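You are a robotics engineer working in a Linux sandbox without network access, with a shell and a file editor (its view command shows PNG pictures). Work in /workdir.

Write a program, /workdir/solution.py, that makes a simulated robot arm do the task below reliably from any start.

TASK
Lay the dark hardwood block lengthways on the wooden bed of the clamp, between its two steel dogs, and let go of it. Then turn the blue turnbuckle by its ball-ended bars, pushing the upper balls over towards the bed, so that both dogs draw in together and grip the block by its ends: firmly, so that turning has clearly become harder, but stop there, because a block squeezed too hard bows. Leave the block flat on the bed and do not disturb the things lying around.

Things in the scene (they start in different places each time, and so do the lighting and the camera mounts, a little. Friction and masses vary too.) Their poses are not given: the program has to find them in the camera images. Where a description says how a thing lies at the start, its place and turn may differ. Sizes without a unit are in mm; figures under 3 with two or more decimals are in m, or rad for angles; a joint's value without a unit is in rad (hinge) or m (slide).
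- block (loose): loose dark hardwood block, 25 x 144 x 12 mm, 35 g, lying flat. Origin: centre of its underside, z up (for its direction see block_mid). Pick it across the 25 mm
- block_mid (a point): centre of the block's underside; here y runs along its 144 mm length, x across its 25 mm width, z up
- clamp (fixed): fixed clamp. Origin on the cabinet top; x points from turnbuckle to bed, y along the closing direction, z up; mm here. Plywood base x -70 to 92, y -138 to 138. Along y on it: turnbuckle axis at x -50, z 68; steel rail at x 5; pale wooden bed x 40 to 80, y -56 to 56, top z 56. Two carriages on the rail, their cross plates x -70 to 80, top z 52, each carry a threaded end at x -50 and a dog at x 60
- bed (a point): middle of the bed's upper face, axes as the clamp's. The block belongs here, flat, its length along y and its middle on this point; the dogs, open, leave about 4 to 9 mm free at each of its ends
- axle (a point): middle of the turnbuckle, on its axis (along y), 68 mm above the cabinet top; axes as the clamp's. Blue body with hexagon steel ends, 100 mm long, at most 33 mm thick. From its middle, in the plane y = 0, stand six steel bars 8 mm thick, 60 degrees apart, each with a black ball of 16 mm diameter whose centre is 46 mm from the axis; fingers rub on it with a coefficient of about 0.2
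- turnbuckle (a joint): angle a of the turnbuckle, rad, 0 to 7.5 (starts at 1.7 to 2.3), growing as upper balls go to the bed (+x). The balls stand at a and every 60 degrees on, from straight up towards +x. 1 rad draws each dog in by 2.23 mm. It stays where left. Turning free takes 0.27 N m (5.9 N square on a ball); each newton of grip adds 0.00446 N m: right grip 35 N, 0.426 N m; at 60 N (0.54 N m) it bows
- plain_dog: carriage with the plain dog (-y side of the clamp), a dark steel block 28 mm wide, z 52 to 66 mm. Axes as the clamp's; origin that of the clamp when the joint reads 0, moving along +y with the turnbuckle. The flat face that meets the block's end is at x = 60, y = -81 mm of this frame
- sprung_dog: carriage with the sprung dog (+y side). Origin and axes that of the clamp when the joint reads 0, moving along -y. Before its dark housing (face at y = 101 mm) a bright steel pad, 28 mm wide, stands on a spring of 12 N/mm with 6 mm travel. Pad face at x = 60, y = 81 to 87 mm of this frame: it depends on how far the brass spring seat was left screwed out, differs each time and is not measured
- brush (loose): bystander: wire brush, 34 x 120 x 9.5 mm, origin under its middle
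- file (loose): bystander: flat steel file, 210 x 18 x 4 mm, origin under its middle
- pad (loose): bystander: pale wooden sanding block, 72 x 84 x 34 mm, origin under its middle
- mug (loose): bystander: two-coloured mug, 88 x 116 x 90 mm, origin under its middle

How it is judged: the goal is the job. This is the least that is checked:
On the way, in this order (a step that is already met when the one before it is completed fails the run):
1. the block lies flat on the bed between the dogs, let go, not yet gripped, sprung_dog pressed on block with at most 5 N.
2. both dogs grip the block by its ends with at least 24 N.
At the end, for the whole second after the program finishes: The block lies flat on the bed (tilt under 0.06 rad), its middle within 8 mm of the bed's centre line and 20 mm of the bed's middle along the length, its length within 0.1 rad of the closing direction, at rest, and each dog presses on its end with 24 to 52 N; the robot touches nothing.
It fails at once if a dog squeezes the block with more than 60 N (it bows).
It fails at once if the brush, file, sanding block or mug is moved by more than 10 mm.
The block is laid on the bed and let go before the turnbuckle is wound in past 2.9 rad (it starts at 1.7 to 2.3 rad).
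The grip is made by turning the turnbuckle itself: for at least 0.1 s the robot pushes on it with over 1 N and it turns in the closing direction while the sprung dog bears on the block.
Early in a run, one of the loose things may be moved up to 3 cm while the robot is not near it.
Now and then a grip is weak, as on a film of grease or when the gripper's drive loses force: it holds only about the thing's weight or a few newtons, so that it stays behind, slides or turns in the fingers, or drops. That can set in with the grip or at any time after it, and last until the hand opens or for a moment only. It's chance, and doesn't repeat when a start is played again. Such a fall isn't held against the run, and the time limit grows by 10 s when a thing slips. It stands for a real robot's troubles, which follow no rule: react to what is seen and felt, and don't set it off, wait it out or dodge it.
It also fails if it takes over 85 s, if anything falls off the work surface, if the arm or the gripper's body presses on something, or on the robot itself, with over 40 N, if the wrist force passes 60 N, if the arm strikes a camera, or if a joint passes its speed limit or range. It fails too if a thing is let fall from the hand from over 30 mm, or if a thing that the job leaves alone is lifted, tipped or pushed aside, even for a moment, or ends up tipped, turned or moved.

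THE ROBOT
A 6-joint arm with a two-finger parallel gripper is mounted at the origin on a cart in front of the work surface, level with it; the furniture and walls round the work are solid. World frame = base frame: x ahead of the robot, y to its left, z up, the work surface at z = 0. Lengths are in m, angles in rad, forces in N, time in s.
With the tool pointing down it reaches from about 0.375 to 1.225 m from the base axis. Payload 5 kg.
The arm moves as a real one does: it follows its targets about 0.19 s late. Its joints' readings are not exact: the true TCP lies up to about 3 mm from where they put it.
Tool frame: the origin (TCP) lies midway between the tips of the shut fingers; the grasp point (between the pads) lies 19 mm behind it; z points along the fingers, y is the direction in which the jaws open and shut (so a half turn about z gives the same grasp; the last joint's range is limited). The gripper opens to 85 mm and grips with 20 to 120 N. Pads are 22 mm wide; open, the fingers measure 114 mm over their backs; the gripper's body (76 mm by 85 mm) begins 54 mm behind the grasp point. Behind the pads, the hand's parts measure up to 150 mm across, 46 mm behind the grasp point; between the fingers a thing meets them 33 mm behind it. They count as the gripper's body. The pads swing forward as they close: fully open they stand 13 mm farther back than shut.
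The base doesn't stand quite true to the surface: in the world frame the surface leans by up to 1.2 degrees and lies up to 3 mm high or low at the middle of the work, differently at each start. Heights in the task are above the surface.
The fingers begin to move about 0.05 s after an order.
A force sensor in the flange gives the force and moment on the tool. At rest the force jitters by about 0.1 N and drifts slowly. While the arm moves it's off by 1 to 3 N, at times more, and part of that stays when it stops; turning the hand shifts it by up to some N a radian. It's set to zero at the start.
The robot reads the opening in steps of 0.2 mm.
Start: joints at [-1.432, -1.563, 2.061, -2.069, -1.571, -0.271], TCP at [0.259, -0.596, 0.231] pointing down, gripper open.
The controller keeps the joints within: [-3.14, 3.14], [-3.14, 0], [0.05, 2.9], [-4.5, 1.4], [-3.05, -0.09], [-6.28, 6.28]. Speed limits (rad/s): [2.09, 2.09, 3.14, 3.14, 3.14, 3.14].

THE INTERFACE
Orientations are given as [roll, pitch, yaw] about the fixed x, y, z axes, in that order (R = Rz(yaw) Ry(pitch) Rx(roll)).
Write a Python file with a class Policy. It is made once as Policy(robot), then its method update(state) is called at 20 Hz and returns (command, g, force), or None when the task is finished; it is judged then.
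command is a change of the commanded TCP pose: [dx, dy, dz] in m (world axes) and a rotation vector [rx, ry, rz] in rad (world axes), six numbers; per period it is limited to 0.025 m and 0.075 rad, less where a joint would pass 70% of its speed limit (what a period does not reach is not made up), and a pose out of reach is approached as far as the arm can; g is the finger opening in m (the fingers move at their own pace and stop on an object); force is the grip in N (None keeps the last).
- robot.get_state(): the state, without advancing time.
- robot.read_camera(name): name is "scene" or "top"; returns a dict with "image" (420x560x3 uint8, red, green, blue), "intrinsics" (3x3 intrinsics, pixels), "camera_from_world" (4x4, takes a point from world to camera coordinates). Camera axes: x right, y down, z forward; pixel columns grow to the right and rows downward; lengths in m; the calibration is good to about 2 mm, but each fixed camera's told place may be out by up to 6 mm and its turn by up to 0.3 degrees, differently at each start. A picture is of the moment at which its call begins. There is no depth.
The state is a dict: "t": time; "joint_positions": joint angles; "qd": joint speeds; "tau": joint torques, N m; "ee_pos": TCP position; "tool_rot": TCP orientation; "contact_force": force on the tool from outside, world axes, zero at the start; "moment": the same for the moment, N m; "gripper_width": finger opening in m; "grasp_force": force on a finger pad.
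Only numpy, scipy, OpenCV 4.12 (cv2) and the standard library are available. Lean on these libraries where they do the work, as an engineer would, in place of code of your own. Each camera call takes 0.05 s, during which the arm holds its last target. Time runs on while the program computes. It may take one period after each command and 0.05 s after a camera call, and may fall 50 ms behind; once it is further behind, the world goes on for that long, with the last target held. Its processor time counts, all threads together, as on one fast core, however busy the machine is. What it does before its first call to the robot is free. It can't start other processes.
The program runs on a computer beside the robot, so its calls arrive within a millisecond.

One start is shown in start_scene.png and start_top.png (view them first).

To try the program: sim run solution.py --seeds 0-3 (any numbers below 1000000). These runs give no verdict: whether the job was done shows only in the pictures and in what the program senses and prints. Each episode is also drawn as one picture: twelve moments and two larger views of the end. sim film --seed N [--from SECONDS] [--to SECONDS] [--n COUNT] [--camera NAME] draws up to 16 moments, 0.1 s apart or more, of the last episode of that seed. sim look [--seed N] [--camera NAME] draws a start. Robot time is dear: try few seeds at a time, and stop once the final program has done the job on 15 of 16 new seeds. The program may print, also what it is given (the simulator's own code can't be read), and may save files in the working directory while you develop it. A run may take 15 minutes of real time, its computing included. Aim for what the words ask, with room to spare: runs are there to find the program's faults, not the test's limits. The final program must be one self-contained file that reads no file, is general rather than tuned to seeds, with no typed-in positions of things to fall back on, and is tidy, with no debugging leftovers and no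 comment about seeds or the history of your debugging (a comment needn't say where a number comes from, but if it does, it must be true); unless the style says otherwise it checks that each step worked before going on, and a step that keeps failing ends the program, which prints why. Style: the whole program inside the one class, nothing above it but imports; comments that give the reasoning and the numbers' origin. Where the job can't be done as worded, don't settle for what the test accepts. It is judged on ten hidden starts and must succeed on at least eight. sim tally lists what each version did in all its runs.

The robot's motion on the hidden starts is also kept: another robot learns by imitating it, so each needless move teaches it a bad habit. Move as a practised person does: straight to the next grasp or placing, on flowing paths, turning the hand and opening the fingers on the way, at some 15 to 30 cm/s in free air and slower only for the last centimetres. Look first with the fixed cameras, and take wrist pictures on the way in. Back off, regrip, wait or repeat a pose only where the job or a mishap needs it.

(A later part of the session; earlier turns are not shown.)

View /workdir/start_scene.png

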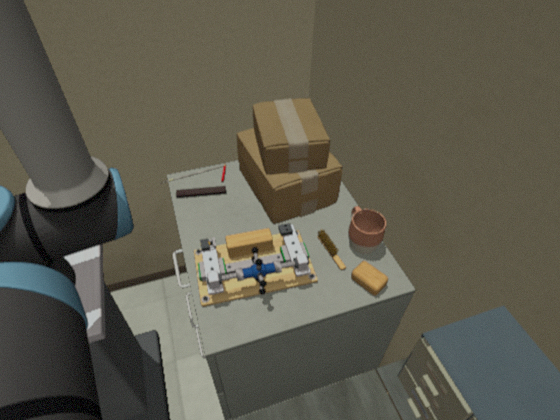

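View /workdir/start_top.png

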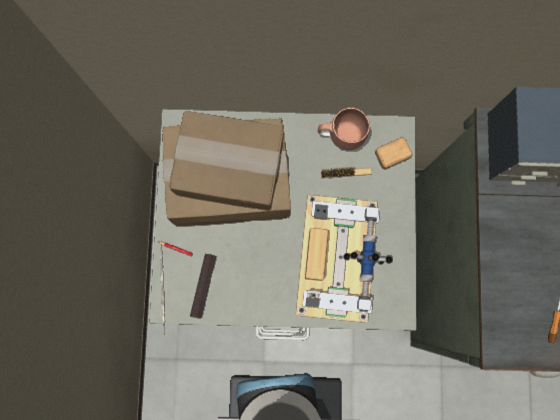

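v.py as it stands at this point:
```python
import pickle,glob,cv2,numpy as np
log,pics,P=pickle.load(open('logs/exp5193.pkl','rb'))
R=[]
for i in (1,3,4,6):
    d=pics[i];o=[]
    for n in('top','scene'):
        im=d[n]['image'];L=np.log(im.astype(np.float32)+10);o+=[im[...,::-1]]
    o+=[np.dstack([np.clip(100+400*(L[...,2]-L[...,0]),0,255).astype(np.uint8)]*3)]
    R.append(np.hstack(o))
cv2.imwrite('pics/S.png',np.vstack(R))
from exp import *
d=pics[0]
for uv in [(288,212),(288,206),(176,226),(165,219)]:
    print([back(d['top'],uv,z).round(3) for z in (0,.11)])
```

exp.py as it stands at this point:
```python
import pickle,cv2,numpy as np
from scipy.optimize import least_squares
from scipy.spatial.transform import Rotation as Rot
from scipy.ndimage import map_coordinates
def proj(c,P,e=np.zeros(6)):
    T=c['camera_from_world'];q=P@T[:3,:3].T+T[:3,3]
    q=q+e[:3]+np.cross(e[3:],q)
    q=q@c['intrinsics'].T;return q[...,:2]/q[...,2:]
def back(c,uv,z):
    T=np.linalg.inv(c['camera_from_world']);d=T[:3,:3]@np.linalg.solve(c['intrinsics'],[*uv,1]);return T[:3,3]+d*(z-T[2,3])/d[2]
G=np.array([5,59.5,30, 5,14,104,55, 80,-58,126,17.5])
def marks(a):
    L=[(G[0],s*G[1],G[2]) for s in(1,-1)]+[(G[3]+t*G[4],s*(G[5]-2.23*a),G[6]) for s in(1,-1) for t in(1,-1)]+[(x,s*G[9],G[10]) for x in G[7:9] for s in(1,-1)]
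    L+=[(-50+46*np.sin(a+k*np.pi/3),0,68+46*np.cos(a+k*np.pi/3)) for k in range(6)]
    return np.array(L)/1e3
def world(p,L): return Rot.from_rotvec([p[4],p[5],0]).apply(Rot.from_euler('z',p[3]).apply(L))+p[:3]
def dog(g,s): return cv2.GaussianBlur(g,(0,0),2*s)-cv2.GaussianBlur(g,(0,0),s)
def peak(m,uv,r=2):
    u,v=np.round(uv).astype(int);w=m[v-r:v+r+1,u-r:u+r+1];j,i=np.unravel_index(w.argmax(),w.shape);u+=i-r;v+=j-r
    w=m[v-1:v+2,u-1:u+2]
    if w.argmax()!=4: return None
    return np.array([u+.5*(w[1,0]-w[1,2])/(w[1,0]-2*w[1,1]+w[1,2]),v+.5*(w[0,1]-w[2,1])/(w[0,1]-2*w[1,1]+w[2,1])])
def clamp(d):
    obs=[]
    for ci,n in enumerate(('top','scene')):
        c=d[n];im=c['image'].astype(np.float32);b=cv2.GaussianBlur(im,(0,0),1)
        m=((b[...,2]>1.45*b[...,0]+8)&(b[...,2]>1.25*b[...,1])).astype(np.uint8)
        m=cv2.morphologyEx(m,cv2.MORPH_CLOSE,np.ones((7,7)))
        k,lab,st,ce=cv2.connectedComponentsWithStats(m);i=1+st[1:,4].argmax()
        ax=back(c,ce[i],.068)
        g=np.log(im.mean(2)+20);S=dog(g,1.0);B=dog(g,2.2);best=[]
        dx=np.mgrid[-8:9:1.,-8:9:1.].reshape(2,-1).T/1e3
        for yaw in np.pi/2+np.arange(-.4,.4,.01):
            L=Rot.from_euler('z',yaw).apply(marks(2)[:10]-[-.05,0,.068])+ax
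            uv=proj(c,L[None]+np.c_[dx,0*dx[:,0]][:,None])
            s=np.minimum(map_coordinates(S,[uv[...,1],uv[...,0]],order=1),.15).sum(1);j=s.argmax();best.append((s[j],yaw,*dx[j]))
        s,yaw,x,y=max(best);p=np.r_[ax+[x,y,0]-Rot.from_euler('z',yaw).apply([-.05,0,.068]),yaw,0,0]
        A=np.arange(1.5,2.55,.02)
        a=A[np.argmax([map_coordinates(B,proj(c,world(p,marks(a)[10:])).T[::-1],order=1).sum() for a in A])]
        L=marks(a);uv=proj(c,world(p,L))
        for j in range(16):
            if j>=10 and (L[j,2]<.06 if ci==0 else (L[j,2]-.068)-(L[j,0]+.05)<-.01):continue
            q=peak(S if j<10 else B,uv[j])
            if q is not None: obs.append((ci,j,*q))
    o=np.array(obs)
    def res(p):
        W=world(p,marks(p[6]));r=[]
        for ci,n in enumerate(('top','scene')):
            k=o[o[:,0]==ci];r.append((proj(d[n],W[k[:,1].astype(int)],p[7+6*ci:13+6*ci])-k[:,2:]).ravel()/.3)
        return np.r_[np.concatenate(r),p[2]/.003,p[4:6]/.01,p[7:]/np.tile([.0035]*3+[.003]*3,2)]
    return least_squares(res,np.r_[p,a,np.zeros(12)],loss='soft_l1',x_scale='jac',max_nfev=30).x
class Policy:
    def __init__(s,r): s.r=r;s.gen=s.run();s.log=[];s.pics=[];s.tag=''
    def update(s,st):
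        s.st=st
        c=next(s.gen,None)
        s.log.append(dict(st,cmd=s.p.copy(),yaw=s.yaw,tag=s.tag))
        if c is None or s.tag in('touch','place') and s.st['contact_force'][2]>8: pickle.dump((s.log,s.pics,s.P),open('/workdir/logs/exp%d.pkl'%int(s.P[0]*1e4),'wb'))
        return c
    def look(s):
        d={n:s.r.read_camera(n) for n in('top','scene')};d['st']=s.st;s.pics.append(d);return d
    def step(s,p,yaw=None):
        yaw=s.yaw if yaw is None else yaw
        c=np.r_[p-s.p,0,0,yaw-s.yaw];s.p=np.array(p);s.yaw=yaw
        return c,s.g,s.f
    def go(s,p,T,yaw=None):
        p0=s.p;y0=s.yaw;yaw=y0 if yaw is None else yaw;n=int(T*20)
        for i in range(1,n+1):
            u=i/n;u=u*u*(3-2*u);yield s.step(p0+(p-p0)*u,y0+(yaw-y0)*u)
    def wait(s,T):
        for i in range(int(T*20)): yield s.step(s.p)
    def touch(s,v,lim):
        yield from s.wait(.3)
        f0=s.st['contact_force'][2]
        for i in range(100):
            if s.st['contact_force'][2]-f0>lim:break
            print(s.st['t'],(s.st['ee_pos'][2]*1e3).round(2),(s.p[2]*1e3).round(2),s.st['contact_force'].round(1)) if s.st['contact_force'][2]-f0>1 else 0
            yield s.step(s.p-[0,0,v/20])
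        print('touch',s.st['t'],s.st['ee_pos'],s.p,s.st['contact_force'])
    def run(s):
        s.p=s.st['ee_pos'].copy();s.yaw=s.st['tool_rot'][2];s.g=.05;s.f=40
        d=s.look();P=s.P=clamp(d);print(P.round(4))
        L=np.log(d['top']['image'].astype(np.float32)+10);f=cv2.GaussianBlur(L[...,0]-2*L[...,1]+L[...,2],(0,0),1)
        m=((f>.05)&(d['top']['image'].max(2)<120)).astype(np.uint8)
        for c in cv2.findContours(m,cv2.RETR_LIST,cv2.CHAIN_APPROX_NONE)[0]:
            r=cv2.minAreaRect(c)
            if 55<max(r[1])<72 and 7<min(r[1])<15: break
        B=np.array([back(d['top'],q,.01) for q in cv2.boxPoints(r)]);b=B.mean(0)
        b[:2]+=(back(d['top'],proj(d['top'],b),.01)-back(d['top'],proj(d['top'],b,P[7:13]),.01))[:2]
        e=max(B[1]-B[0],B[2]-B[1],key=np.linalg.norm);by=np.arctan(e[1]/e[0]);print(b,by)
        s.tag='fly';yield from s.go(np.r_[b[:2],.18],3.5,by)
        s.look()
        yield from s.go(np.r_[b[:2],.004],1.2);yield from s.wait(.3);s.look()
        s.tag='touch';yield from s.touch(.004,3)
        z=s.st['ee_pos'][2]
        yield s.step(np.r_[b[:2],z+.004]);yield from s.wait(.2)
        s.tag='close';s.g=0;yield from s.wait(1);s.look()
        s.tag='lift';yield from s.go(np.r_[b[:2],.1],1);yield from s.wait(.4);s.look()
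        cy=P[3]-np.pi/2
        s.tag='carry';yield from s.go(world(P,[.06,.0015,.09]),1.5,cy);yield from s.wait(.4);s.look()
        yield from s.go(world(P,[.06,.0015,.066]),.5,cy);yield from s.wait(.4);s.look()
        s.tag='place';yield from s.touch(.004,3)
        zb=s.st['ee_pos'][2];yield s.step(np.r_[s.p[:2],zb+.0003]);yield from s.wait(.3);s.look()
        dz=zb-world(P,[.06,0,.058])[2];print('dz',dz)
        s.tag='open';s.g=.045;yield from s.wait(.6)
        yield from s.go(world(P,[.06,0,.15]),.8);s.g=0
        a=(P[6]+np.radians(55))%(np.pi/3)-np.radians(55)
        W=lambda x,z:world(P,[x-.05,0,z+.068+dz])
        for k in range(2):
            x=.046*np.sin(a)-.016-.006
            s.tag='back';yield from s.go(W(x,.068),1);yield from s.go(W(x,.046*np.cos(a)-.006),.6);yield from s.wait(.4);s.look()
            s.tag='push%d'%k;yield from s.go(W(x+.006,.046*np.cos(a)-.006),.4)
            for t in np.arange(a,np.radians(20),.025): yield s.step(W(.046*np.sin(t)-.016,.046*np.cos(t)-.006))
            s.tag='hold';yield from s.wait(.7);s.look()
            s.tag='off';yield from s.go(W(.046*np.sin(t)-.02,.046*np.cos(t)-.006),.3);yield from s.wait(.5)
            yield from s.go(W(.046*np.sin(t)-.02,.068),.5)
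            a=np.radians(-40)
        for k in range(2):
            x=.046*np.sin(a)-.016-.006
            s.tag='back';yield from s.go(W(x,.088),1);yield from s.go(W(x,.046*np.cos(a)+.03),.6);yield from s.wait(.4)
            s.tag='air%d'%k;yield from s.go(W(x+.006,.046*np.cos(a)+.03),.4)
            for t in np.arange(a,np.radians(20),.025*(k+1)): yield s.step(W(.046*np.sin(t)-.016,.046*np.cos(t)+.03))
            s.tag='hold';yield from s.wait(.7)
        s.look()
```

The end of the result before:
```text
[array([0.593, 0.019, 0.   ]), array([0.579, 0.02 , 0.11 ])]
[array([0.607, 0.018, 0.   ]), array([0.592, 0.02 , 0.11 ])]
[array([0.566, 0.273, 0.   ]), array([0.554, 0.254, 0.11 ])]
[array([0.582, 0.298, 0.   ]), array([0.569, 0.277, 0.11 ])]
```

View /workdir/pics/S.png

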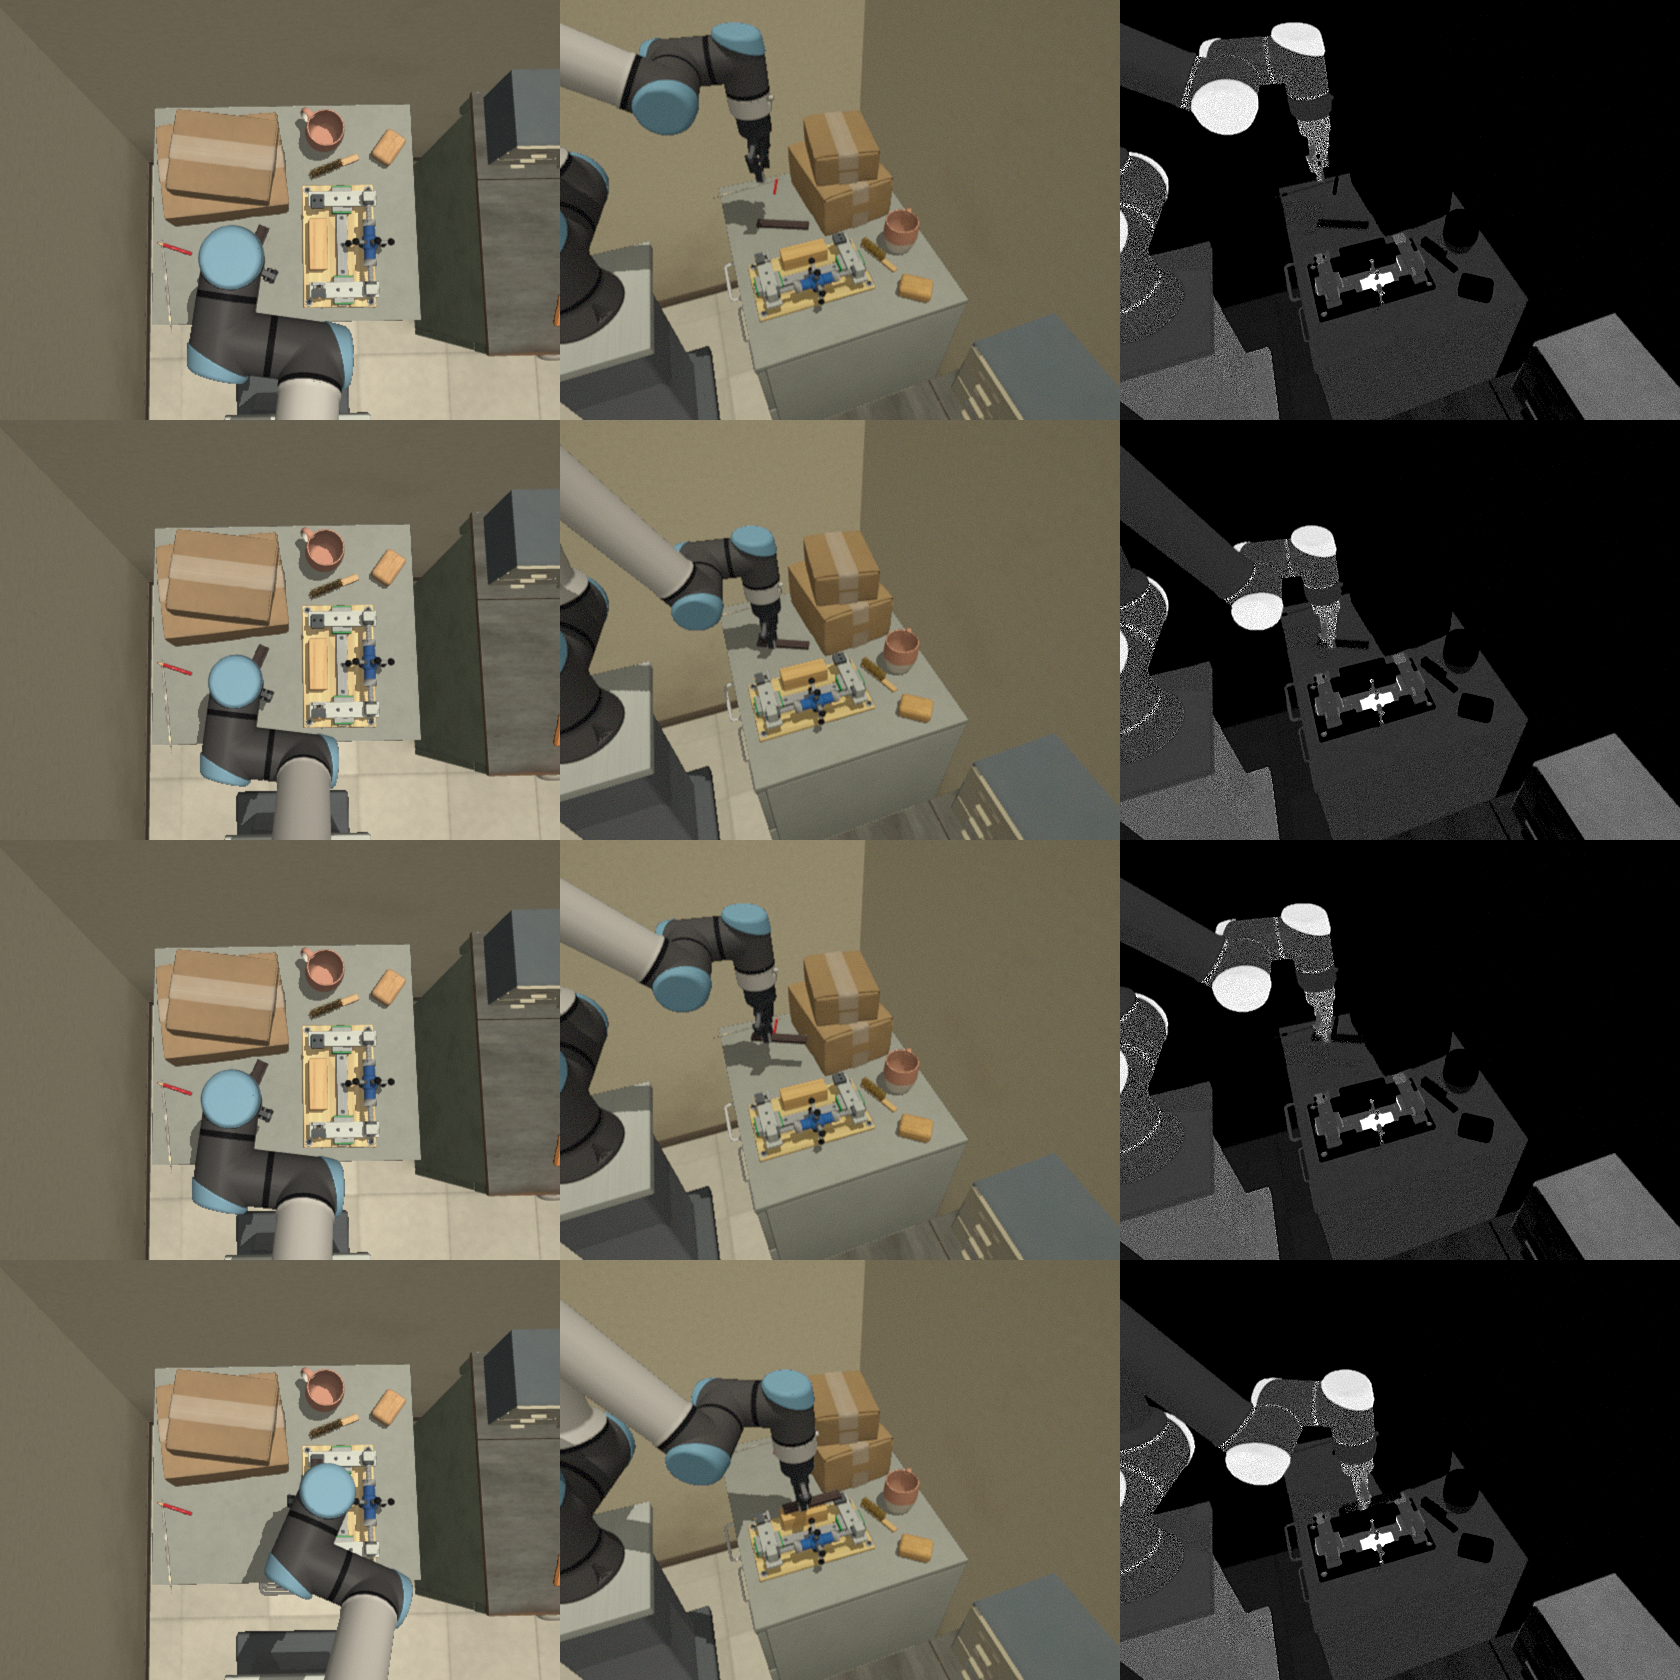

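```bash
cd /workdir; cat > cap.py <<'E'
import pickle,glob,cv2,numpy as np
from exp import *
np.set_printoptions(precision=2,suppress=True,linewidth=200)
log,pics,P=pickle.load(open('logs/exp5193.pkl','rb'))
ph=np.linspace(0,2*np.pi,72,endpoint=False)
def cap(g,st):
    q=st['joint_positions'][0]
    ring=lambda r,h:np.c_[r*np.cos(ph+q),r*np.sin(ph+q),h+0*ph]
    return st['ee_pos']+np.vstack([ring(g[0],g[1]-g[2]*np.cos(ph)),ring(g[0],g[3]),ring(g[4],g[5])])/1e3
g0=np.array([46,375,10,390,38,400.])
C=[]
for d in pics[2:]:
    for ci,n in enumerate(('top','scene')):
        L=np.log(d[n]['image'].astype(np.float32)+10);f=cv2.GaussianBlur(L[...,2]-L[...,0],(0,0),.7)
        F=cv2.resize(f,None,fx=4,fy=4,interpolation=cv2.INTER_LINEAR)
        m=cv2.morphologyEx((F>.2).astype(np.uint8),cv2.MORPH_OPEN,np.ones((9,9)))
        c0=proj(d[n],cap(g0,d['st'])).mean(0)
        cs=[(c[:,0]+.5)/4-.5 for c in cv2.findContours(m,cv2.RETR_EXTERNAL,cv2.CHAIN_APPROX_NONE)[0] if len(c)>200]
        c=min(cs,key=lambda c:np.linalg.norm(c.mean(0)-c0));C.append((d,ci,n,c[::12]))
def res(x,split=False):
    r=[]
    for d,ci,n,c in C:
        h=cv2.convexHull(proj(d[n],cap(x[:6],d['st']),x[6+6*ci:12+6*ci]).astype(np.float32))
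        r.append([cv2.pointPolygonTest(h,tuple(map(float,p)),True) for p in c])
    if split:return r
    return np.r_[np.concatenate(r)/1.,x[6:]/np.tile([.0035]*3+[.003]*3,2)]
sc=np.r_[[1]*6,[.001]*12]
r=least_squares(lambda y:res((y-100)*sc+np.r_[g0,np.zeros(12)]),np.zeros(18)+100,diff_step=1e-3,loss='soft_l1');x=(r.x-100)*sc+np.r_[g0,np.zeros(12)]
print(x[:6],x[6:]*1e3,P[7:]*1e3)
for q in res(x,1):print(np.round([np.mean(q),np.std(q)],2),end='')
E
python3 cap.py
```

```text
[ 44.93 316.73  22.07 328.68  31.09 344.86] [-5.11  3.46  7.75 -3.77 -3.28 -5.66  0.76 -1.38 -1.16 -0.52 -1.38 -5.11] [-2.19  1.74  1.52 -1.93 -1.86 -0.26  2.21  0.75 -1.21 -0.39  1.15  0.57]
[-0.1   0.35][0.2  0.59][-0.1   0.35][0.2  0.55][-0.19  0.41][0.38 0.73][0.19 0.47][0.06 0.57][0.2  0.48][0.05 0.54][0.19 0.49][0.03 0.59][-0.02  0.42][-0.17  0.62][0.02 0.46][-0.12  0.6 ][-0.02  0.53][-0.28  0.67][0.06 0.45][-0.13  0.61][0.   0.55][-0.11  0.68]
```

```bash
cd /workdir; sed -i 's/g0=np.array(.*/g0=np.array([45,318,12,335,36,345.])/' cap.py; cat >> cap.py <<'E'
V=[]
for d,ci,n,c in C[:4]+C[6:8]+C[12:14]:
    o=cv2.resize(d[n]['image'][...,::-1],None,fx=5,fy=5,interpolation=cv2.INTER_CUBIC)
    h=cv2.convexHull(proj(d[n],cap(x[:6],d['st']),x[6+6*ci:12+6*ci]).astype(np.float32))
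    cv2.polylines(o,[np.int32(h*5+2.5)],True,(0,0,255),1)
    for p in c: cv2.circle(o,tuple(np.int32(p*5+2.5)),1,(0,255,0),-1)
    u,v=np.int32(c.mean(0)*5);V.append(o[v-210:v+210,u-210:u+210])
cv2.imwrite('pics/S.png',np.vstack([np.hstack(V[:4]),np.hstack(V[4:])]))
E
python3 cap.py
```

View /workdir/pics/S.png

```text
[ 44.93 317.67  22.03 329.63  31.2  345.73] [-5.12  3.62  8.66 -3.73 -3.28 -5.67  0.8  -0.86 -0.75 -0.89 -1.49 -4.63] [-2.19  1.74  1.52 -1.93 -1.86 -0.26  2.21  0.75 -1.21 -0.39  1.15  0.57]
[-0.1   0.35][0.2  0.59][-0.1   0.35][0.2  0.55][-0.19  0.41][0.37 0.73][0.19 0.47][0.06 0.57][0.2  0.48][0.05 0.54][0.19 0.49][0.03 0.59][-0.02  0.42][-0.16  0.62][0.02 0.46][-0.11  0.6 ][-0.02  0.53][-0.28  0.68][0.06 0.45][-0.13  0.61][-0.    0.55][-0.11  0.68]
```

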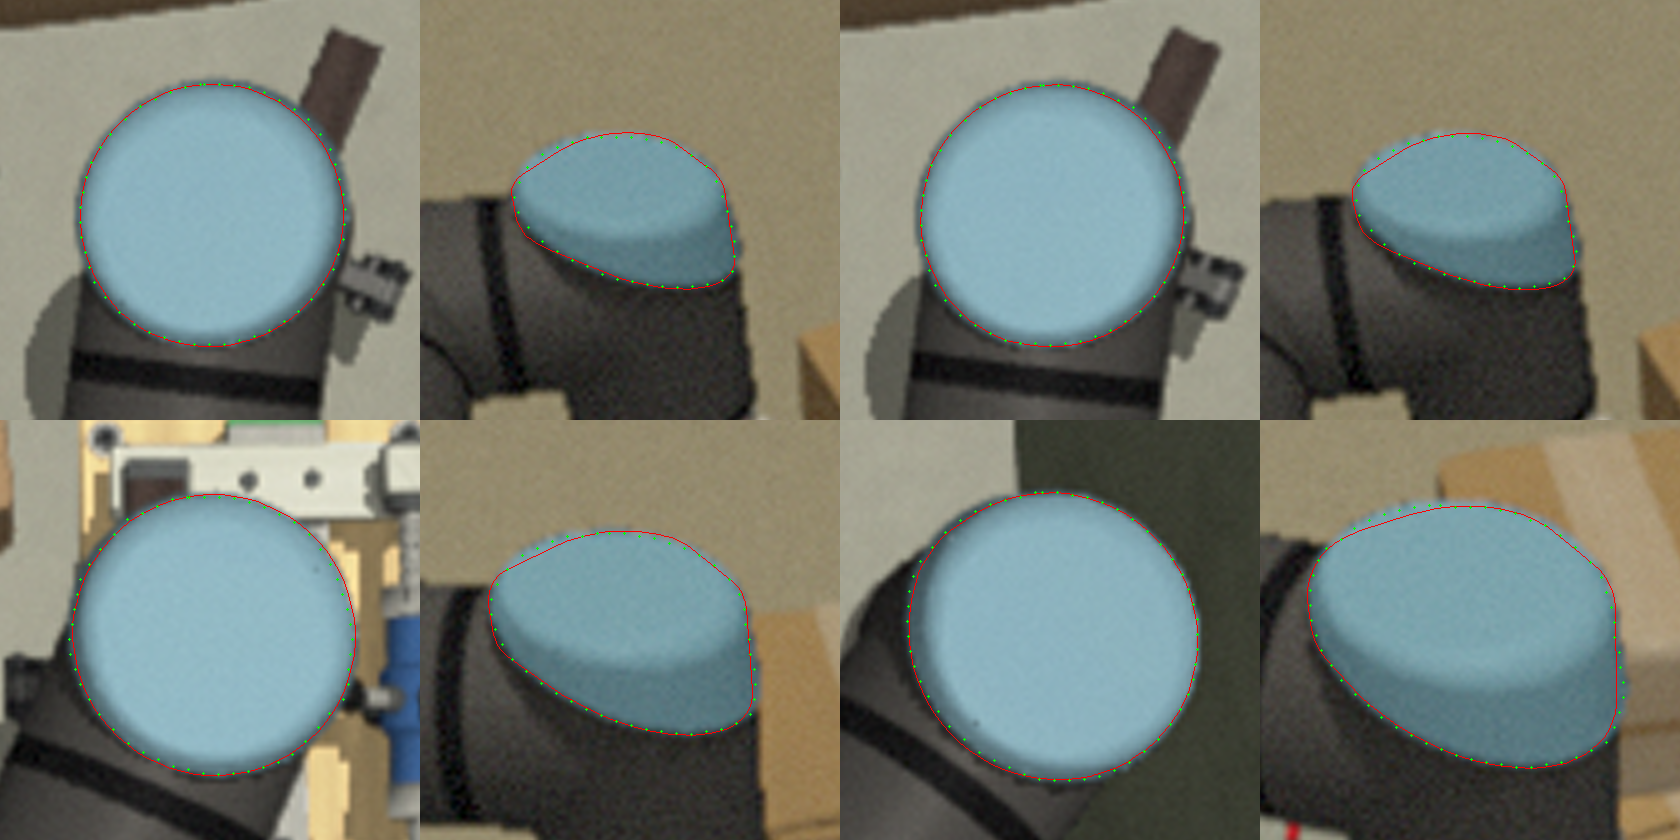

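```bash
cd /workdir; python3 - <<'E'
s=open('exp.py').read()
s=s[:s.index("    def run(s)")].replace("logs/exp","logs/cal").replace("d={n:s.r.read_camera(n) for n in('top','scene')};","d={n:(lambda st:dict(s.r.read_camera(n),st=st))(s.r.get_state()) for n in('top','scene')};")
s+='''    def run(s):
        s.p=s.st['ee_pos'].copy();s.yaw=s.st['tool_rot'][2];s.g=0;s.f=60
        d=s.look();P=s.P=clamp(d);cy=P[3]-np.pi/2
        s.tag='fly';yield from s.go(world(P,[.1,.03,.17]),2.8,cy);s.look()
        yield from s.go(world(P,[.2,.03,.09]),1);yield from s.wait(.2);s.look()
        yield from s.go(world(P,[.06,0,.09]),.9)
        yield from s.go(world(P,[.06,0,.066]),.4)
        s.tag='touch';yield from s.touch(.005,3)
        zb=s.st['ee_pos'][2]+.0002;yield s.step(s.p+[0,0,.004]);s.tag='up';s.look()
        dz=zb-world(P,[.06,0,.056])[2];print('dz',dz)
        yield from s.go(world(P,[.06,0,.14]),.6)
        a=(P[6]+np.radians(50))%(np.pi/3)-np.radians(50)
        W=lambda x,z:world(P,[x-.05,0,z+.068+dz])
        for k,dp in enumerate((.008,.013,.004)):
            x=.046*np.sin(a)-.016-.009
            s.tag='back';yield from s.go(W(x,.064),.8);yield from s.go(W(x,.046*np.cos(a)-dp),.5);yield from s.wait(.2)
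            s.tag='push%d'%k;yield from s.go(W(x+.009,.046*np.cos(a)-dp),.4)
            for t in np.r_[np.arange(a,np.radians(25),.035),np.radians(25)]: yield s.step(W(.046*np.sin(t)-.016,.046*np.cos(t)-dp))
            s.tag='hold';yield from s.wait(.3)
            s.tag='off';yield from s.go(W(.046*np.sin(t)-.022,.064),.5);yield from s.wait(.1);s.look()
            a=np.radians(-35)
'''
open('exp2.py','w').write(s)
E
sim run exp2.py --seeds 0-5
```

```text
seed 0: ran (23.01 s, 0.06 s of it while the program computed)
  peaks (forces smoothed over 0.04 s; joint_speed as a share of its limit): {'wrist_N': 19.07, 'joint_speed': 0.31}
  printed:
    touch 7.9583 [ 0.50158361 -0.06037549  0.05844257] [ 0.50153727 -0.06035917  0.05749384] [-10.42156646  -1.57778143   6.99257278]
    dz 0.001148563367891299
seed 1: ran (22.36 s, 0.06 s of it while the program computed)
  peaks (forces smoothed over 0.04 s; joint_speed as a share of its limit): {'wrist_N': 19.47, 'joint_speed': 0.32}
  printed:
    touch 7.5083 [ 0.52079542 -0.04883086  0.05811291] [ 0.52077684 -0.04882477  0.05717063] [-2.12189167  6.5357568   8.93344229]
    dz 0.0033913750018202474
seed 2: ran (22.77 s, 0.07 s of it while the program computed)
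  peaks (forces smoothed over 0.04 s; joint_speed as a share of its limit): {'wrist_N': 28.63, 'joint_speed': 0.27}
  printed:
    8.0667 53.95 53.02 [-0.6  2.4  2.7]
    touch 8.1167 [ 0.48861202 -0.10276456  0.05379962] [ 0.48855212 -0.10271012  0.05276653] [-7.95856263  5.8839681  17.39438673]
    dz 0.0004824112466729896
seed 3: ran (23.31 s, 0.06 s of it while the program computed)
  peaks (forces smoothed over 0.04 s; joint_speed as a share of its limit): {'wrist_N': 31.41, 'joint_speed': 0.26}
  printed:
    touch 8.2583 [ 0.46731908 -0.11250929  0.05075893] [ 0.46731732 -0.11249965  0.0498328 ] [-3.38686338  0.86013167  3.73035604]
    dz -0.00037712567840653133
seed 4: ran (21.5 s, 0.05 s of it while the program computed)
  peaks (forces smoothed over 0.04 s; joint_speed as a share of its limit): {'wrist_N': 26.21, 'joint_speed': 0.29}
  printed:
    touch 7.1 [ 0.49770106 -0.08161548  0.06129415] [ 0.49766184 -0.08156263  0.0602909 ] [-2.8227159   0.98177925 15.44172593]
    dz 0.005452863280875624
seed 5: ran (22.86 s, 0.06 s of it while the program computed)
  peaks (forces smoothed over 0.04 s; joint_speed as a share of its limit): {'wrist_N': 24.25, 'joint_speed': 0.29}
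  printed:
    touch 7.7583 [ 0.52077062 -0.08646107  0.05390295] [ 0.52070564 -0.08644402  0.0528973 ] [-8.16838467  0.19180999 13.59566593]
    dz 0.002205129044755866
seed 0 drawn, picture: /workdir/pics/film_36_0.png
seed 1 drawn, picture: /workdir/pics/film_36_1.png
seed 2 drawn, picture: /workdir/pics/film_36_2.png
seed 3 drawn, picture: /workdir/pics/film_36_3.png
seed 4 drawn, picture: /workdir/pics/film_36_4.png
seed 5 drawn, picture: /workdir/pics/film_36_5.png
6 run
```

```bash
cd /workdir; cat > cap.py <<'E'
import pickle,glob,cv2,numpy as np,exp,scipy.sparse as sp
from exp import *
np.set_printoptions(precision=2,suppress=True,linewidth=200)
ph=np.linspace(0,2*np.pi,48,endpoint=False)
def cap(g,st):
    q=st['joint_positions'][0]
    ring=lambda r,h,k:np.c_[r*np.cos(ph+q),r*np.sin(ph+q),h-k*np.cos(ph)]
    return st['ee_pos']+np.vstack([ring(g[0],g[1],g[2]),ring(g[3],g[4],g[5])])/1e3
def outline(uv,n=48):
    h=cv2.convexHull(uv.astype(np.float32))[:,0].astype(float);h=np.vstack([h,h[:1]]);e=np.diff(h,axis=0);l=np.linalg.norm(e,axis=1);s=np.r_[0,l.cumsum()]
    t=(np.arange(n)+.5)/n*s[-1];i=np.searchsorted(s,t)-1
    return h[i]+e[i]*((t-s[i])/l[i])[:,None],np.c_[e[i,1],-e[i,0]]/l[i,None]
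g0=np.array([45,317,20,42,340,3.])
R=[]
ls=exp.least_squares
for f in sorted(glob.glob('logs/cal*.pkl')):
    log,pics,P=pickle.load(open(f,'rb'));keep={}
    def spy(fun,x,**k): keep['f']=fun;return ls(fun,x,**k)
    exp.least_squares=spy;P=clamp(pics[0])
    C=[]
    for d in pics[1:4]:
        for ci,n in enumerate(('top','scene')):
            c=d[n];L=np.log(c['image'].astype(np.float32)+30);F=L[...,2]-L[...,0]
            p,nr=outline(proj(c,cap(g0,c['st']),P[7+6*ci:13+6*ci]))
            if p.min()<10: continue
            r=np.arange(-7,7.01,.25);q=p[:,None]+nr[:,None]*r[:,None];v=map_coordinates(cv2.GaussianBlur(F,(0,0),1),[q[...,1],q[...,0]],order=3)
            j=np.gradient(v,axis=1).argmin(1);C.append((c,ci,q[np.arange(len(p)),j],nr))
    tl=[l for l in log if l['tag']=='touch'];f0=tl[3]['contact_force'][2];l=[l for l in tl[4:] if l['contact_force'][2]-f0>2]+[l for l in log if l['tag']=='up'];zb=l[0]['ee_pos']+[0,0,(l[0]['contact_force'][2]-f0)/70e3]
    R.append((keep['f'],C,zb,P,f))
def r1(g,x,run,touch=True):
    r=[run[0](x)]
    for c,ci,q,nr in run[1]:
        uv=proj(c,cap(g,c['st']),x[7+6*ci:13+6*ci]);r.append(((uv@nr.T).max(0)-(q*nr).sum(1))/1.5)
    r.append([(world(x,[.06,0,.056])[2]-run[2][2])/.0007*touch])
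    return r
def res(x): return np.concatenate([np.concatenate(r1(x[:6],x[6+19*i:25+19*i],r)) for i,r in enumerate(R)])
ns=[len(np.concatenate(r1(g0,r[3],r))) for r in R]
J=sp.hstack([np.ones((sum(ns),6)),sp.block_diag([np.ones((n,19)) for n in ns])])
x=least_squares(res,np.r_[g0,np.concatenate([r[3] for r in R])],jac_sparsity=J,loss='soft_l1',x_scale='jac',max_nfev=80).x
g=x[:6];print(g);out={}
for i,r in enumerate(R):
    y=x[6+19*i:25+19*i];print(r[4],y[:3]*1e3,y[3:7],y[7:]*1e3,[round(float(np.std(q)*1.5),2) for q in r1(g,y,r)[1:-1]])
    z=least_squares(lambda y:np.concatenate(r1(g,y,r,False)),r[3],loss='soft_l1',x_scale='jac').x
    print('   no touch: z err',1e3*(world(z,[.06,0,.056])[2]-r[2][2]),'shift vs uncal',(z-r[3])[:3]*1e3);out[r[4]]=y
pickle.dump(out,open('logs/fit.pk','wb'))
E
python3 cap.py; cat > v.py <<'E'
import pickle,numpy as np
from exp import *
np.set_printoptions(precision=2,suppress=True,linewidth=200)
fit=pickle.load(open('logs/fit.pk','rb'))
for f,P in list(fit.items())[:6]:
    log,pics,_=pickle.load(open(f,'rb'));print(f,np.degrees(P[6])%60-60)
    Rm=Rot.from_euler('z',P[3]).as_matrix();ax=world(P,[-.05,0,.068])
    for k in range(3):
        I=[i for i,l in enumerate(log) if l['tag']=='push%d'%k];z=log[I[0]-4:I[0]+2]
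        F0=np.mean([l['contact_force'] for l in z],0);M0=np.mean([l['moment'] for l in z],0)
        d=pics[4+k];c=d['scene'];g=np.log(c['image'].astype(np.float32).mean(2)+20);B=dog(g,2.2);A=np.radians(np.arange(0,60,.5))
        sc=[map_coordinates(B,proj(c,world(P,marks(a)[[14,15]]),P[13:]).T[::-1],order=1).sum() for a in A]
        print(' stroke',k,'end angle',np.degrees(A[np.argmax(sc)]),'tip',(log[I[-1]+5]['ee_pos']-ax)@Rm*1e3)
        if f in list(fit)[:2]:
          for l in log[I[0]+2:I[-1]+7:3]:
            print('    ',(l['ee_pos']-ax)@Rm*1e3,(l['contact_force']-F0)@Rm,(l['moment']-M0)@Rm/.278,l['grasp_force'])
E
python3 v.py
```

```text
[ 46.86 319.51  19.68  43.01 341.47   6.08]
logs/cal4705.pkl [ 471.96 -173.16   -4.97] [ 1.59 -0.   -0.02  1.76] [ 0.53 -0.97  0.48 -1.61  0.83 -1.09 -2.72  0.22  5.29 -1.36  0.13 -4.37] [0.26, 0.25, 0.26, 0.27, 1.59, 0.31]
   no touch: z err 0.5193148232664133 shift vs uncal [ 1.37 -0.7  -0.07]
logs/cal4818.pkl [ 483.53 -168.04   -2.13] [ 1.44 -0.   -0.01  2.02] [ 0.02 -1.74  1.01  0.68 -3.17 -1.37 -5.61 -0.46  5.68  0.77 -0.26 -0.98] [0.33, 0.33, 0.18, 0.38, 0.27, 0.67]
   no touch: z err -0.26750149748521607 shift vs uncal [ 1.75 -5.82  0.32]
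logs/cal4995.pkl [ 500.83 -121.96    2.07] [ 1.53  0.   -0.    1.76] [-0.58 -1.66  0.81  0.58 -1.89  0.21 -1.71 -1.72 -1.97  1.59 -0.95  1.41] [0.72, 0.27, 0.19, 0.22, 0.25, 0.25]
   no touch: z err -0.8397920241061535 shift vs uncal [ 1.3  -1.77  0.25]
logs/cal5000.pkl [ 505.11 -144.85    5.12] [1.62 0.   0.01 2.21] [-2.73  4.26  8.46 -3.2  -1.14  1.24 -3.13 -1.54  1.07 -0.97 -3.81 -2.95] [0.33, 0.28, 0.2, 0.27, 1.43, 0.32]
   no touch: z err -1.2503262851241357 shift vs uncal [ 5.16 -3.07  4.19]
logs/cal5170.pkl [ 518.11 -147.43   -2.7 ] [ 1.5   0.01 -0.    1.72] [-1.05  0.78  5.72 -1.99 -1.18  1.46 -0.13  0.76  1.58  0.26 -1.09 -1.73] [0.34, 0.26, 0.28, 0.3, 0.74, 0.3]
   no touch: z err -0.6915912824682278 shift vs uncal [ 1.08 -1.61  1.48]
logs/cal5193.pkl [ 521.31 -112.81    2.26] [ 1.56 -0.    0.01  1.87] [-4.83  2.44  3.07 -3.22 -2.99 -0.65 -0.06  1.55  3.4   0.22  0.06 -0.47] [1.9, 0.23, 0.22, 0.26, 0.33, 0.21]
   no touch: z err -0.0950429762171176 shift vs uncal [ 1.95 -3.95  3.25]
logs/cal4705.pkl -19.427753308258417
 stroke 0 end angle 29.000000000000004 tip [ 2.94  1.96 34.53]
     [-39.39   2.33  35.9 ] [ 0.09 -0.53  0.22] [0.02 0.07 0.03] 0.0
     [-37.99   2.29  35.59] [-0.01 -0.48 -0.29] [0.02 0.16 0.  ] 0.0
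     [-34.23   2.29  35.52] [-5.32 -0.31 -0.2 ] [ 0.19  5.45 -0.06] 2.5834860652685165
     [-32.14   2.12  36.09] [-8.56  3.98  6.13] [4.26 8.42 0.17] 5.054565221071243
     [-29.09   1.94  37.12] [-9.15  2.87  8.74] [3.81 8.93 0.1 ] 5.854507237672806
     [-24.83   1.74  38.26] [-8.92  0.55  8.98] [0.84 8.74 0.09] 5.73749452829361
     [-20.05   1.69  38.85] [-7.1  -0.8   7.65] [-0.28  7.12 -0.03] 4.898835271596909
     [-15.05   1.82  38.78] [-6.49 -0.82  7.46] [-0.11  5.99 -0.01] 4.247113913297653
     [-10.15   1.86  38.32] [-5.49  0.08  5.75] [-0.04  5.43  0.02] 3.789573758840561
     [-5.32  1.92 37.35] [-4.71 -0.95  5.18] [-0.1   5.05  0.03] 3.478032723069191
     [-0.65  1.9  35.93] [-5.12 -0.72  5.67] [-0.02  4.85 -0.05] 3.2827486842870712
     [ 2.51  1.94 34.69] [-4.47 -0.87  5.95] [-0.11  4.3   0.03] 3.1106416136026382
 stroke 1 end angle 31.0 tip [ 2.66  1.89 29.55]
     [-50.56   2.07  25.3 ] [0.06 0.33 0.16] [-0.03  0.02  0.04] 0.0
     [-49.13   2.02  24.86] [-1.02 -0.02  0.51] [0.05 0.05 0.02] 0.0
     [-45.39   1.99  24.81] [-0.84  0.34  0.02] [-0.06 -0.03  0.02] 0.0
     [-43.32   1.84  25.34] [-10.51   3.07   4.33] [3.36 9.64 0.19] 4.979487061500549
     [-40.63   1.68  27.07] [-10.52   1.96   5.  ] [1.69 9.84 0.13] 5.142893940210342
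     [-36.7    1.59  29.23] [-10.55   0.24   5.23] [ 0.37  9.61 -0.03] 4.922654628753662
     [-32.23   1.62  31.04] [-8.48 -0.2   5.05] [-0.05  8.11  0.01] 4.257378727197647
     [-27.49   1.71  32.35] [-8.1  -0.85  4.51] [-0.18  7.21  0.01] 3.7860189378261566
     [-22.68   1.79  33.2 ] [-7.3  -0.44  4.31] [-0.1   6.61 -0.03] 3.4769466519355774
     [-17.81   1.84  33.58] [-7.02  0.4   3.79] [-0.06  6.21  0.02] 3.237665221095085
     [-12.93   1.86  33.46] [-6.68 -0.58  4.46] [-0.09  5.81  0.  ] 3.0911654233932495
     [-8.15  1.87 32.85] [-6.61  0.07  4.69] [-0.04  5.49  0.04] 3.018510639667511
     [-3.39  1.86 31.73] [-6.06  0.29  4.35] [-0.04  5.24 -0.01] 2.955906093120575
     [ 1.01  1.85 30.23] [-5.22 -0.    4.81] [-0.19  4.68 -0.03] 2.876020297408104
     [ 3.02  1.91 29.39] [-6.36 -0.28  1.98] [-0.51  5.77 -0.03] 3.099272847175598
 stroke 2 end angle 24.000000000000004 tip [ 2.52  1.89 38.83]
     [-50.6    2.28  34.2 ] [-0.22  0.12 -0.17] [0.04 0.06 0.03] 0.0
     [-49.16   2.23  33.87] [-0.68 -0.08  0.04] [-0.02  0.08  0.01] 0.0
     [-45.38   2.24  33.81] [-0.29  0.17 -0.08] [ 0.01 -0.02  0.01] 0.0
     [-42.45   2.27  33.84] [-0.43  0.26  0.06] [ 0.06  0.06 -0.03] 0.0
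     [-39.91   2.15  35.55] [-7.41 -0.19  0.95] [0.25 6.88 0.01] 3.2064329087734222
     [-36.19   2.11  37.8 ] [-7.33  1.27  2.29] [1.01 7.23 0.01] 3.6639174073934555
     [-31.94   2.1   39.77] [-7.71  2.17  4.18] [1.8  7.75 0.05] 4.4200193881988525
     [-27.51   2.06  41.32] [-8.63  3.33  7.3 ] [2.83 8.   0.14] 5.460378527641296
     [-22.95   1.99  42.45] [-8.25  4.75 11.03] [4.27 8.02 0.15] 6.890822947025299
     [-18.37   1.88  43.12] [-8.54  6.65 17.29] [6.25 7.64 0.22] 8.872773349285126
     [-13.74   1.77  43.28] [-7.92  9.16 23.34] [9.1  6.39 0.34] 11.458058953285217
     [-9.03  1.18 43.03] [-5.42 -1.76 21.93] [-1.65  4.22 -0.08] 10.291517972946167
     [-4.52  0.91 42.27] [-2.12  2.07 33.29] [2.19 0.77 0.05] 14.157700538635254
     [ 0.79  1.72 39.69] [-3.46 -0.16  8.6 ] [-0.74  3.16 -0.05] 4.101243764162064
     [ 2.92  1.9  38.66] [-3.75 -0.08  8.13] [-0.45  3.33  0.03] 3.7651441991329193
logs/cal4818.pkl -4.388077236794345
 stroke 0 end angle 33.5 tip [ 7.53  2.47 34.42]
     [-23.07   2.9   38.05] [-0.03  0.2   0.12] [-0.02  0.05 -0.  ] 0.0
     [-21.66   2.88  37.76] [-1.95 -0.03 -0.31] [-0.04  2.07  0.  ] 0.9811180830001831
     [-18.41   2.72  38.04] [-6.32  2.71  4.19] [2.92 6.16 0.08] 3.6872494965791702
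     [-15.63   2.59  38.22] [-6.66  2.83  5.95] [2.75 6.08 0.09] 3.913237452507019
     [-12.22   2.51  38.35] [-6.28  2.11  5.67] [1.66 5.68 0.07] 3.69383342564106
     [-7.7   2.51 38.19] [-5.14  1.98  6.24] [1.79 5.31 0.09] 3.5721060633659363
     [-2.97  2.47 37.57] [-5.68  1.    4.99] [0.82 4.91 0.05] 3.2939739525318146
     [ 1.74  2.44 36.48] [-4.69  0.78  5.23] [1.12 4.4  0.07] 3.168475180864334
     [ 6.05  2.45 35.01] [-3.77  0.82  5.61] [0.92 3.65 0.03] 3.1240763515233994
     [ 7.86  2.48 34.29] [-4.12  0.36  5.91] [0.69 3.83 0.1 ] 3.0733729898929596
 stroke 1 end angle 35.5 tip [ 7.45  2.64 29.22]
     [-45.9    2.76  24.99] [-0.03 -0.49  0.71] [ 0.06  0.07 -0.02] 0.0
     [-44.46   2.71  24.57] [ 0.5  -0.27  0.58] [ 0.03  0.14 -0.01] 0.0
     [-40.86   2.67  24.57] [-7.77  1.45  1.66] [1.1  7.45 0.  ] 3.8200414180755615
     [-38.72   2.25  25.24] [-9.05  0.85  5.29] [ 0.61  9.   -0.04] 4.7100913524627686
     [-35.73   2.2   26.72] [-8.85  0.88  4.94] [0.57 8.69 0.03] 4.532032907009125
     [-31.66   2.24  28.75] [-8.07  0.65  3.85] [-0.15  7.59 -0.11] 3.938184678554535
     [-27.13   2.33  30.48] [-6.79 -0.5   2.88] [-0.98  6.61 -0.12] 3.410589247941971
     [-22.45   2.37  31.83] [-5.99 -1.81  0.65] [-1.67  6.11 -0.17] 3.0801308155059814
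     [-17.67   2.44  32.69] [-5.5  -2.03  0.31] [-2.14  5.9  -0.12] 2.9353342205286026
     [-12.81   2.52  33.05] [-6.26 -1.44  0.02] [-1.7   5.97 -0.14] 2.9195234924554825
     [-7.98  2.58 32.95] [-5.5  -1.03  0.76] [-0.49  5.81 -0.05] 2.946411743760109
     [-3.21  2.59 32.4 ] [-6.04 -0.2   0.17] [-0.45  6.46 -0.06] 2.9188426584005356
     [ 1.49  2.61 31.29] [-7.35 -0.76 -0.25] [-0.29  6.8  -0.03] 2.962699681520462
     [ 5.88  2.61 29.83] [-6.74  0.34  0.24] [-0.09  6.83 -0.1 ] 3.1321996450424194
     [ 7.81  2.61 29.09] [-7.15 -0.32  0.06] [ 0.11  6.88 -0.07] 3.151480257511139
 stroke 2 end angle 30.5 tip [ 7.42  2.5  38.47]
     [-45.89   2.84  33.86] [-0.37  0.46  0.  ] [-0.01  0.09 -0.05] 0.0
     [-44.47   2.8   33.54] [-0.15 -0.27  0.15] [0.01 0.1  0.06] 0.0
     [-40.72   2.81  33.5 ] [-0.1   0.26 -0.  ] [-0.02 -0.07  0.01] 0.0
     [-37.87   2.82  33.58] [-5.29  0.69 -0.47] [ 0.17  4.71 -0.04] 2.1322283148765564
     [-35.24   2.71  35.23] [-6.56  0.36 -0.54] [ 0.2   6.06 -0.02] 2.6933611929416656
     [-31.3    2.68  37.33] [-6.35 -0.04 -0.52] [-0.06  5.9   0.  ] 2.665518969297409
     [-26.9    2.68  39.2 ] [-6.37 -0.09 -0.38] [-0.02  5.76 -0.08] 2.5762787461280823
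     [-22.31   2.7   40.64] [-6.31 -0.11  0.25] [-0.07  5.63 -0.05] 2.6284850388765335
     [-17.62   2.69  41.6 ] [-6.3   0.02  1.18] [ 0.14  5.78 -0.06] 2.7753985673189163
     [-12.83   2.67  42.07] [-5.56  0.27  0.99] [ 0.08  5.36 -0.01] 2.700762078166008
     [-8.01  2.64 42.05] [-5.74  0.27  2.33] [ 0.33  5.41 -0.04] 2.7283812314271927
     [-3.26  2.62 41.51] [-5.06  0.69  2.6 ] [ 0.54  5.02 -0.02] 2.822023630142212
     [ 1.46  2.6  40.45] [-5.37  1.24  4.17] [0.82 4.6  0.02] 3.0042994022369385
     [ 5.82  2.54 39.03] [-4.32  0.62  4.78] [ 0.61  3.73 -0.05] 3.3852260559797287
     [ 7.81  2.54 38.3 ] [-3.76  0.63  5.69] [ 0.75  3.36 -0.  ] 3.3958234637975693
logs/cal4995.pkl -19.41664847764814
 stroke 0 end angle 32.0 tip [ 3.95  1.1  34.84]
 stroke 1 end angle 32.5 tip [ 3.73  1.15 29.88]
 stroke 2 end angle 28.0 tip [ 3.61  0.92 39.17]
logs/cal5000.pkl -53.57329894640543
 stroke 0 end angle 34.0 tip [ 5.84  4.19 34.92]
 stroke 1 end angle 34.5 tip [ 5.59  4.21 29.96]
 stroke 2 end angle 29.500000000000004 tip [ 5.53  3.92 39.23]
logs/cal5170.pkl -21.246394751302063
 stroke 0 end angle 29.999999999999996 tip [ 3.67  0.89 34.8 ]
 stroke 1 end angle 32.0 tip [ 3.4   0.93 29.84]
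 stroke 2 end angle 25.5 tip [ 3.24  0.7  39.13]
logs/cal5193.pkl -12.797707809920695
 stroke 0 end angle 34.0 tip [ 5.95  0.99 34.65]
 stroke 1 end angle 36.0 tip [ 5.99  1.34 29.37]
 stroke 2 end angle 30.5 tip [ 6.02  1.07 38.54]
```

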